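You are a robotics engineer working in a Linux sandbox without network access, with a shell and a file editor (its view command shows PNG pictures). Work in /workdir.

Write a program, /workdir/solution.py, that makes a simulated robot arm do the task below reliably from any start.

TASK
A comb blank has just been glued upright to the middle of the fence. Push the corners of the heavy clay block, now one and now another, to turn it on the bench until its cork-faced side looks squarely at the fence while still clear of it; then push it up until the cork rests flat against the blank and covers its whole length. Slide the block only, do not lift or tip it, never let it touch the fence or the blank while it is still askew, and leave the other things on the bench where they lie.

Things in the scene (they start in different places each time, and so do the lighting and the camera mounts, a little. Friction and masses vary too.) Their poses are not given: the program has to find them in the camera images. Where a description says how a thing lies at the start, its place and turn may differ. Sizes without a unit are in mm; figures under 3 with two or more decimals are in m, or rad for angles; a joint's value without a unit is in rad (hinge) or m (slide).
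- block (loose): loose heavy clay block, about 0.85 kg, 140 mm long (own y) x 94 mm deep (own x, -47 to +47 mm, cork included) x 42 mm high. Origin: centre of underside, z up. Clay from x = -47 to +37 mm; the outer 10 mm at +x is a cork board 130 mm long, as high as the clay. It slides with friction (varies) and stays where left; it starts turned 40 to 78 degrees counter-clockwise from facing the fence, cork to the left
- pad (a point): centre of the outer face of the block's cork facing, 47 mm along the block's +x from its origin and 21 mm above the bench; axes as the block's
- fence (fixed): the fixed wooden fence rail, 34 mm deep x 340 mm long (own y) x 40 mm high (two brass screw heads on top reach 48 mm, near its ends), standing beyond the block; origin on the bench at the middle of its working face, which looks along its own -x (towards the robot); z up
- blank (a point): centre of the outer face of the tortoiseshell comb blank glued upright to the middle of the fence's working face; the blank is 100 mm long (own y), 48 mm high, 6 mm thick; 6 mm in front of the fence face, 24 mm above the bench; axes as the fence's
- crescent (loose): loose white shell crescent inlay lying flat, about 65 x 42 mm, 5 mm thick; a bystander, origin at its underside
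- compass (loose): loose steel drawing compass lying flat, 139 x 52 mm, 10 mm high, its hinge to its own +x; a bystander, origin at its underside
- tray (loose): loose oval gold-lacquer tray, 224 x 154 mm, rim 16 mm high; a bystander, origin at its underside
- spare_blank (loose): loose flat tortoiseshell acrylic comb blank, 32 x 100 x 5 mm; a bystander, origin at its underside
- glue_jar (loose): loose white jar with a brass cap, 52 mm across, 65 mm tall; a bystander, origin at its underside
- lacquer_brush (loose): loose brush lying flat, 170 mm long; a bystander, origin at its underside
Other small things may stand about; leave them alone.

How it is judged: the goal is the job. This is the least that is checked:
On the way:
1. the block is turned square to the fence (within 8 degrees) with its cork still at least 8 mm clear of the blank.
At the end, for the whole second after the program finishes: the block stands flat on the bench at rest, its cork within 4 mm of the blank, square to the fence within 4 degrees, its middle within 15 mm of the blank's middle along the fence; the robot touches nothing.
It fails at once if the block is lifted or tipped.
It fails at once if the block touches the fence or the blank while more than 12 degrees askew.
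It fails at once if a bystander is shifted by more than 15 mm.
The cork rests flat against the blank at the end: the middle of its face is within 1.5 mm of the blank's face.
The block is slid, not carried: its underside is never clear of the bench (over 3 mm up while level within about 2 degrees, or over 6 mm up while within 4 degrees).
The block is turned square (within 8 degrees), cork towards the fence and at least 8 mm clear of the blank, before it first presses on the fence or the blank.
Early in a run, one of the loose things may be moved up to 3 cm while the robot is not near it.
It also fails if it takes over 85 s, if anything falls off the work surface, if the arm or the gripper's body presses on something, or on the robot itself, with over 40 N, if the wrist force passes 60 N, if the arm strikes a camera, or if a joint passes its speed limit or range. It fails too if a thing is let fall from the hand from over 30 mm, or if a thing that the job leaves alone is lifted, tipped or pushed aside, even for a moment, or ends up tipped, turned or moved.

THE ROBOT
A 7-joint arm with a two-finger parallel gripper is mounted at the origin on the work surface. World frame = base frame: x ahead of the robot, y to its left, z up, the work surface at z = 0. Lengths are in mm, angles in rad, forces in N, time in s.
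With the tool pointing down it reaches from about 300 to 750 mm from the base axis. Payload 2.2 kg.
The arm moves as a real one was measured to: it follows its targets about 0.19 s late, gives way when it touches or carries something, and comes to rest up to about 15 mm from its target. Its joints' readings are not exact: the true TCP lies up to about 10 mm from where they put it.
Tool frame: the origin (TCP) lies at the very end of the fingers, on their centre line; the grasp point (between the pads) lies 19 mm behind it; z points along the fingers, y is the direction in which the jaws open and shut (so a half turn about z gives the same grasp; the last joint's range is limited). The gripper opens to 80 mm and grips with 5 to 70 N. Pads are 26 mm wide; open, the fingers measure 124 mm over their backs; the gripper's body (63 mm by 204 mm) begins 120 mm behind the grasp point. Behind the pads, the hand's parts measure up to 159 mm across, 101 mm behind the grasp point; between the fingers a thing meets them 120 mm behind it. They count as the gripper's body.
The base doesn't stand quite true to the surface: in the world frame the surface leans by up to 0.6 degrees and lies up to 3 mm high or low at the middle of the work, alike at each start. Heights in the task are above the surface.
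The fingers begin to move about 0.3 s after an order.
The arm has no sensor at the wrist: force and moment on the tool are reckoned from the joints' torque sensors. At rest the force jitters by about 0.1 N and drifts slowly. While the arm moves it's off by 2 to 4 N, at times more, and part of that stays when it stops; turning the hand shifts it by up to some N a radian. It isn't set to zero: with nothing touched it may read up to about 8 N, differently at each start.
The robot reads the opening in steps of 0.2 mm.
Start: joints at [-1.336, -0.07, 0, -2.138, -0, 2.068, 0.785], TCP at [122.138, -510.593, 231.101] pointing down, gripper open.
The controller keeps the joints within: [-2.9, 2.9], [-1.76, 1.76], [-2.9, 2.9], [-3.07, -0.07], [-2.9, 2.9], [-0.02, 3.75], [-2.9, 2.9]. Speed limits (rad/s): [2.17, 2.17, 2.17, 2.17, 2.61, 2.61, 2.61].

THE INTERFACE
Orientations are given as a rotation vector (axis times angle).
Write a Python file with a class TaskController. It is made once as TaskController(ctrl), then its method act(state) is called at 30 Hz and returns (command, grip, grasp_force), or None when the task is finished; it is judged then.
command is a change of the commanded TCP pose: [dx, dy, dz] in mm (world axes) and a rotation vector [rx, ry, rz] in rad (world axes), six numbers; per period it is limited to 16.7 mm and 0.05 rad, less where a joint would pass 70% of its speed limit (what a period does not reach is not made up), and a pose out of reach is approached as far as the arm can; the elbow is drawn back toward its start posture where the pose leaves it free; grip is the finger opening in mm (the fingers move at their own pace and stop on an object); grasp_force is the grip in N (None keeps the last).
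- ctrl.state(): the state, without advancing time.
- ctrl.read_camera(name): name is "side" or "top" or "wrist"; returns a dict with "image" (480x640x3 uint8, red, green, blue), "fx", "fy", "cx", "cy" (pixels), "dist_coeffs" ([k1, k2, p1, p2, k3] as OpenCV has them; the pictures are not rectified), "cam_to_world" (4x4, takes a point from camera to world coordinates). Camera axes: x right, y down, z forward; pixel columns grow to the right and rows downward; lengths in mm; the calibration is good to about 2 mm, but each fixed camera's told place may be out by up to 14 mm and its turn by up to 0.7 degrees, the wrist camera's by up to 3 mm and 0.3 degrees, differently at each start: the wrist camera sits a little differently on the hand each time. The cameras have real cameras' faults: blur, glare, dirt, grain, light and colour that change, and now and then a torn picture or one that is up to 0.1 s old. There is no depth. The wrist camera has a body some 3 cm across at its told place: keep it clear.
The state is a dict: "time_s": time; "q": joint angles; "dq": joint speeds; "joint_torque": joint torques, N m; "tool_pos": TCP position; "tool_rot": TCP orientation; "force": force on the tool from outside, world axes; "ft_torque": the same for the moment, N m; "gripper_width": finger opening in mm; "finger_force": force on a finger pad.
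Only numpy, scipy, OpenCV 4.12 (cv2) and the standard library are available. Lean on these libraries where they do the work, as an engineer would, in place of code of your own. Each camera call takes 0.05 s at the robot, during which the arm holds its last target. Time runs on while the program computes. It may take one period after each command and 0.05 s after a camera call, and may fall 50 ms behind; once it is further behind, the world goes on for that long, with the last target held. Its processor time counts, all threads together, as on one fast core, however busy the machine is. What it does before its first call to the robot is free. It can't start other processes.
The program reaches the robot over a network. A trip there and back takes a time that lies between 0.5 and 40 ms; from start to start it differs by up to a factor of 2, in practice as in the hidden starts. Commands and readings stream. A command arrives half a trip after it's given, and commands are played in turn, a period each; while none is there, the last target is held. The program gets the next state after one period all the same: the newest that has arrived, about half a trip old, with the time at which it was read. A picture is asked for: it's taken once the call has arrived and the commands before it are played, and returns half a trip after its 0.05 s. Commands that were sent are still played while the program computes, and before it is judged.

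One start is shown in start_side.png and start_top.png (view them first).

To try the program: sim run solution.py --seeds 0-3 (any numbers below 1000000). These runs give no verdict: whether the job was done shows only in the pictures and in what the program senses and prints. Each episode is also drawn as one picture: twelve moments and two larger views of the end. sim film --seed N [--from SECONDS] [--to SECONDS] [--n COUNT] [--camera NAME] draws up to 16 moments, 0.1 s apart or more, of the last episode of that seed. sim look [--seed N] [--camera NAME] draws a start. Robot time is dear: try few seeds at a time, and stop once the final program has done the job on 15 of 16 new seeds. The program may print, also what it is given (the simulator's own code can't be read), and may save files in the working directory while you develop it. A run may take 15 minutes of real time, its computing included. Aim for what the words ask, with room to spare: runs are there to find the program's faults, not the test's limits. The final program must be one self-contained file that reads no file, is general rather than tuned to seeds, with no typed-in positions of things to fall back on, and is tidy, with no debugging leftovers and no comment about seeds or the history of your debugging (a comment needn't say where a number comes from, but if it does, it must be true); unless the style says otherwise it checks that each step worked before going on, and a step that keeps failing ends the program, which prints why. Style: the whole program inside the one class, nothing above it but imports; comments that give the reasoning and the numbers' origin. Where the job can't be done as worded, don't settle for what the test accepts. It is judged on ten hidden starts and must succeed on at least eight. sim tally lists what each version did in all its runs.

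View /workdir/start_side.png

View /workdir/start_top.png

```bash
cd /workdir; ls -la; sim --help; sim run --help; sim look --help; sim film --help; nproc; python3 -c "import cv2,scipy;print(cv2.__version__,scipy.__version__)"
```

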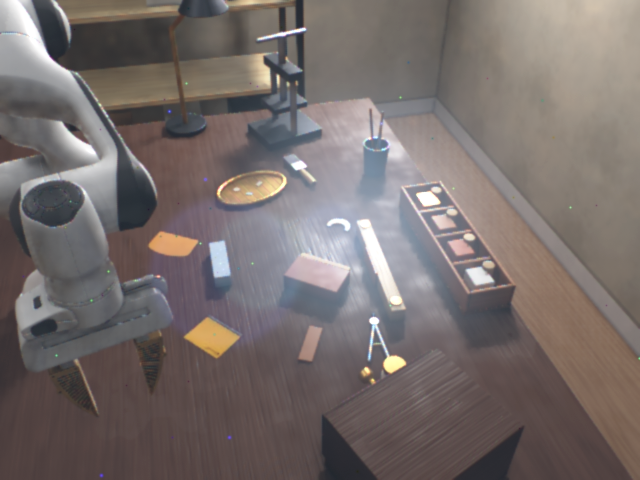

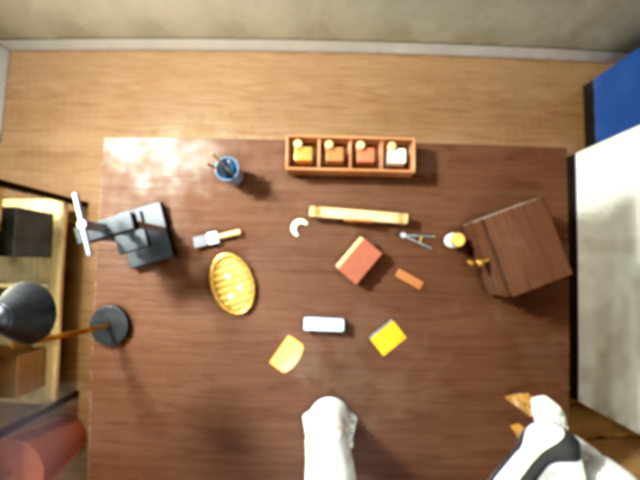

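```text
total 684
drwxr-xr-x  3 agent agent   4096 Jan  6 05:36 .
drwxr-xr-x 23 root  root    4096 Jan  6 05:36 ..
drwxr-xr-x  2 agent agent   4096 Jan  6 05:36 pics
-rw-r--r--  1 agent agent 328668 Jan  1  1970 start_side.png
-rw-r--r--  1 agent agent 353909 Jan  1  1970 start_top.png
usage: sim [-h] {run,look,film,tally} ...

positional arguments:
  {run,look,film,tally}

options:
  -h, --help            show this help message and exit
usage: sim run [-h] [--seeds SEEDS] [--film] program

positional arguments:
  program

options:
  -h, --help     show this help message and exit
  --seeds SEEDS
  --film
usage: sim look [-h] [--seed SEED] [--camera CAMERA]

options:
  -h, --help       show this help message and exit
  --seed SEED
  --camera CAMERA
usage: sim film [-h] [--seed SEED] [--from START] [--to STOP] [--n N]
                [--camera CAMERA]

options:
  -h, --help       show this help message and exit
  --seed SEED
  --from START
  --to STOP
  --n N
  --camera CAMERA
4
4.12.0 1.16.1
```

```bash
cd /workdir; for s in 0 1 2 3 4 5; do sim look --seed $s --camera top; done; sim look --seed 0 --camera wrist; sim look --seed 1; ls pics; sim tally
```

```text
picture: /workdir/pics/look_1.png
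picture: /workdir/pics/look_2.png
picture: /workdir/pics/look_3.png
picture: /workdir/pics/look_4.png
picture: /workdir/pics/look_5.png
picture: /workdir/pics/look_6.png
picture: /workdir/pics/look_7.png
picture: /workdir/pics/look_8.png
look_1.png
look_2.png
look_3.png
look_4.png
look_5.png
look_6.png
look_7.png
look_8.png
no runs yet
```

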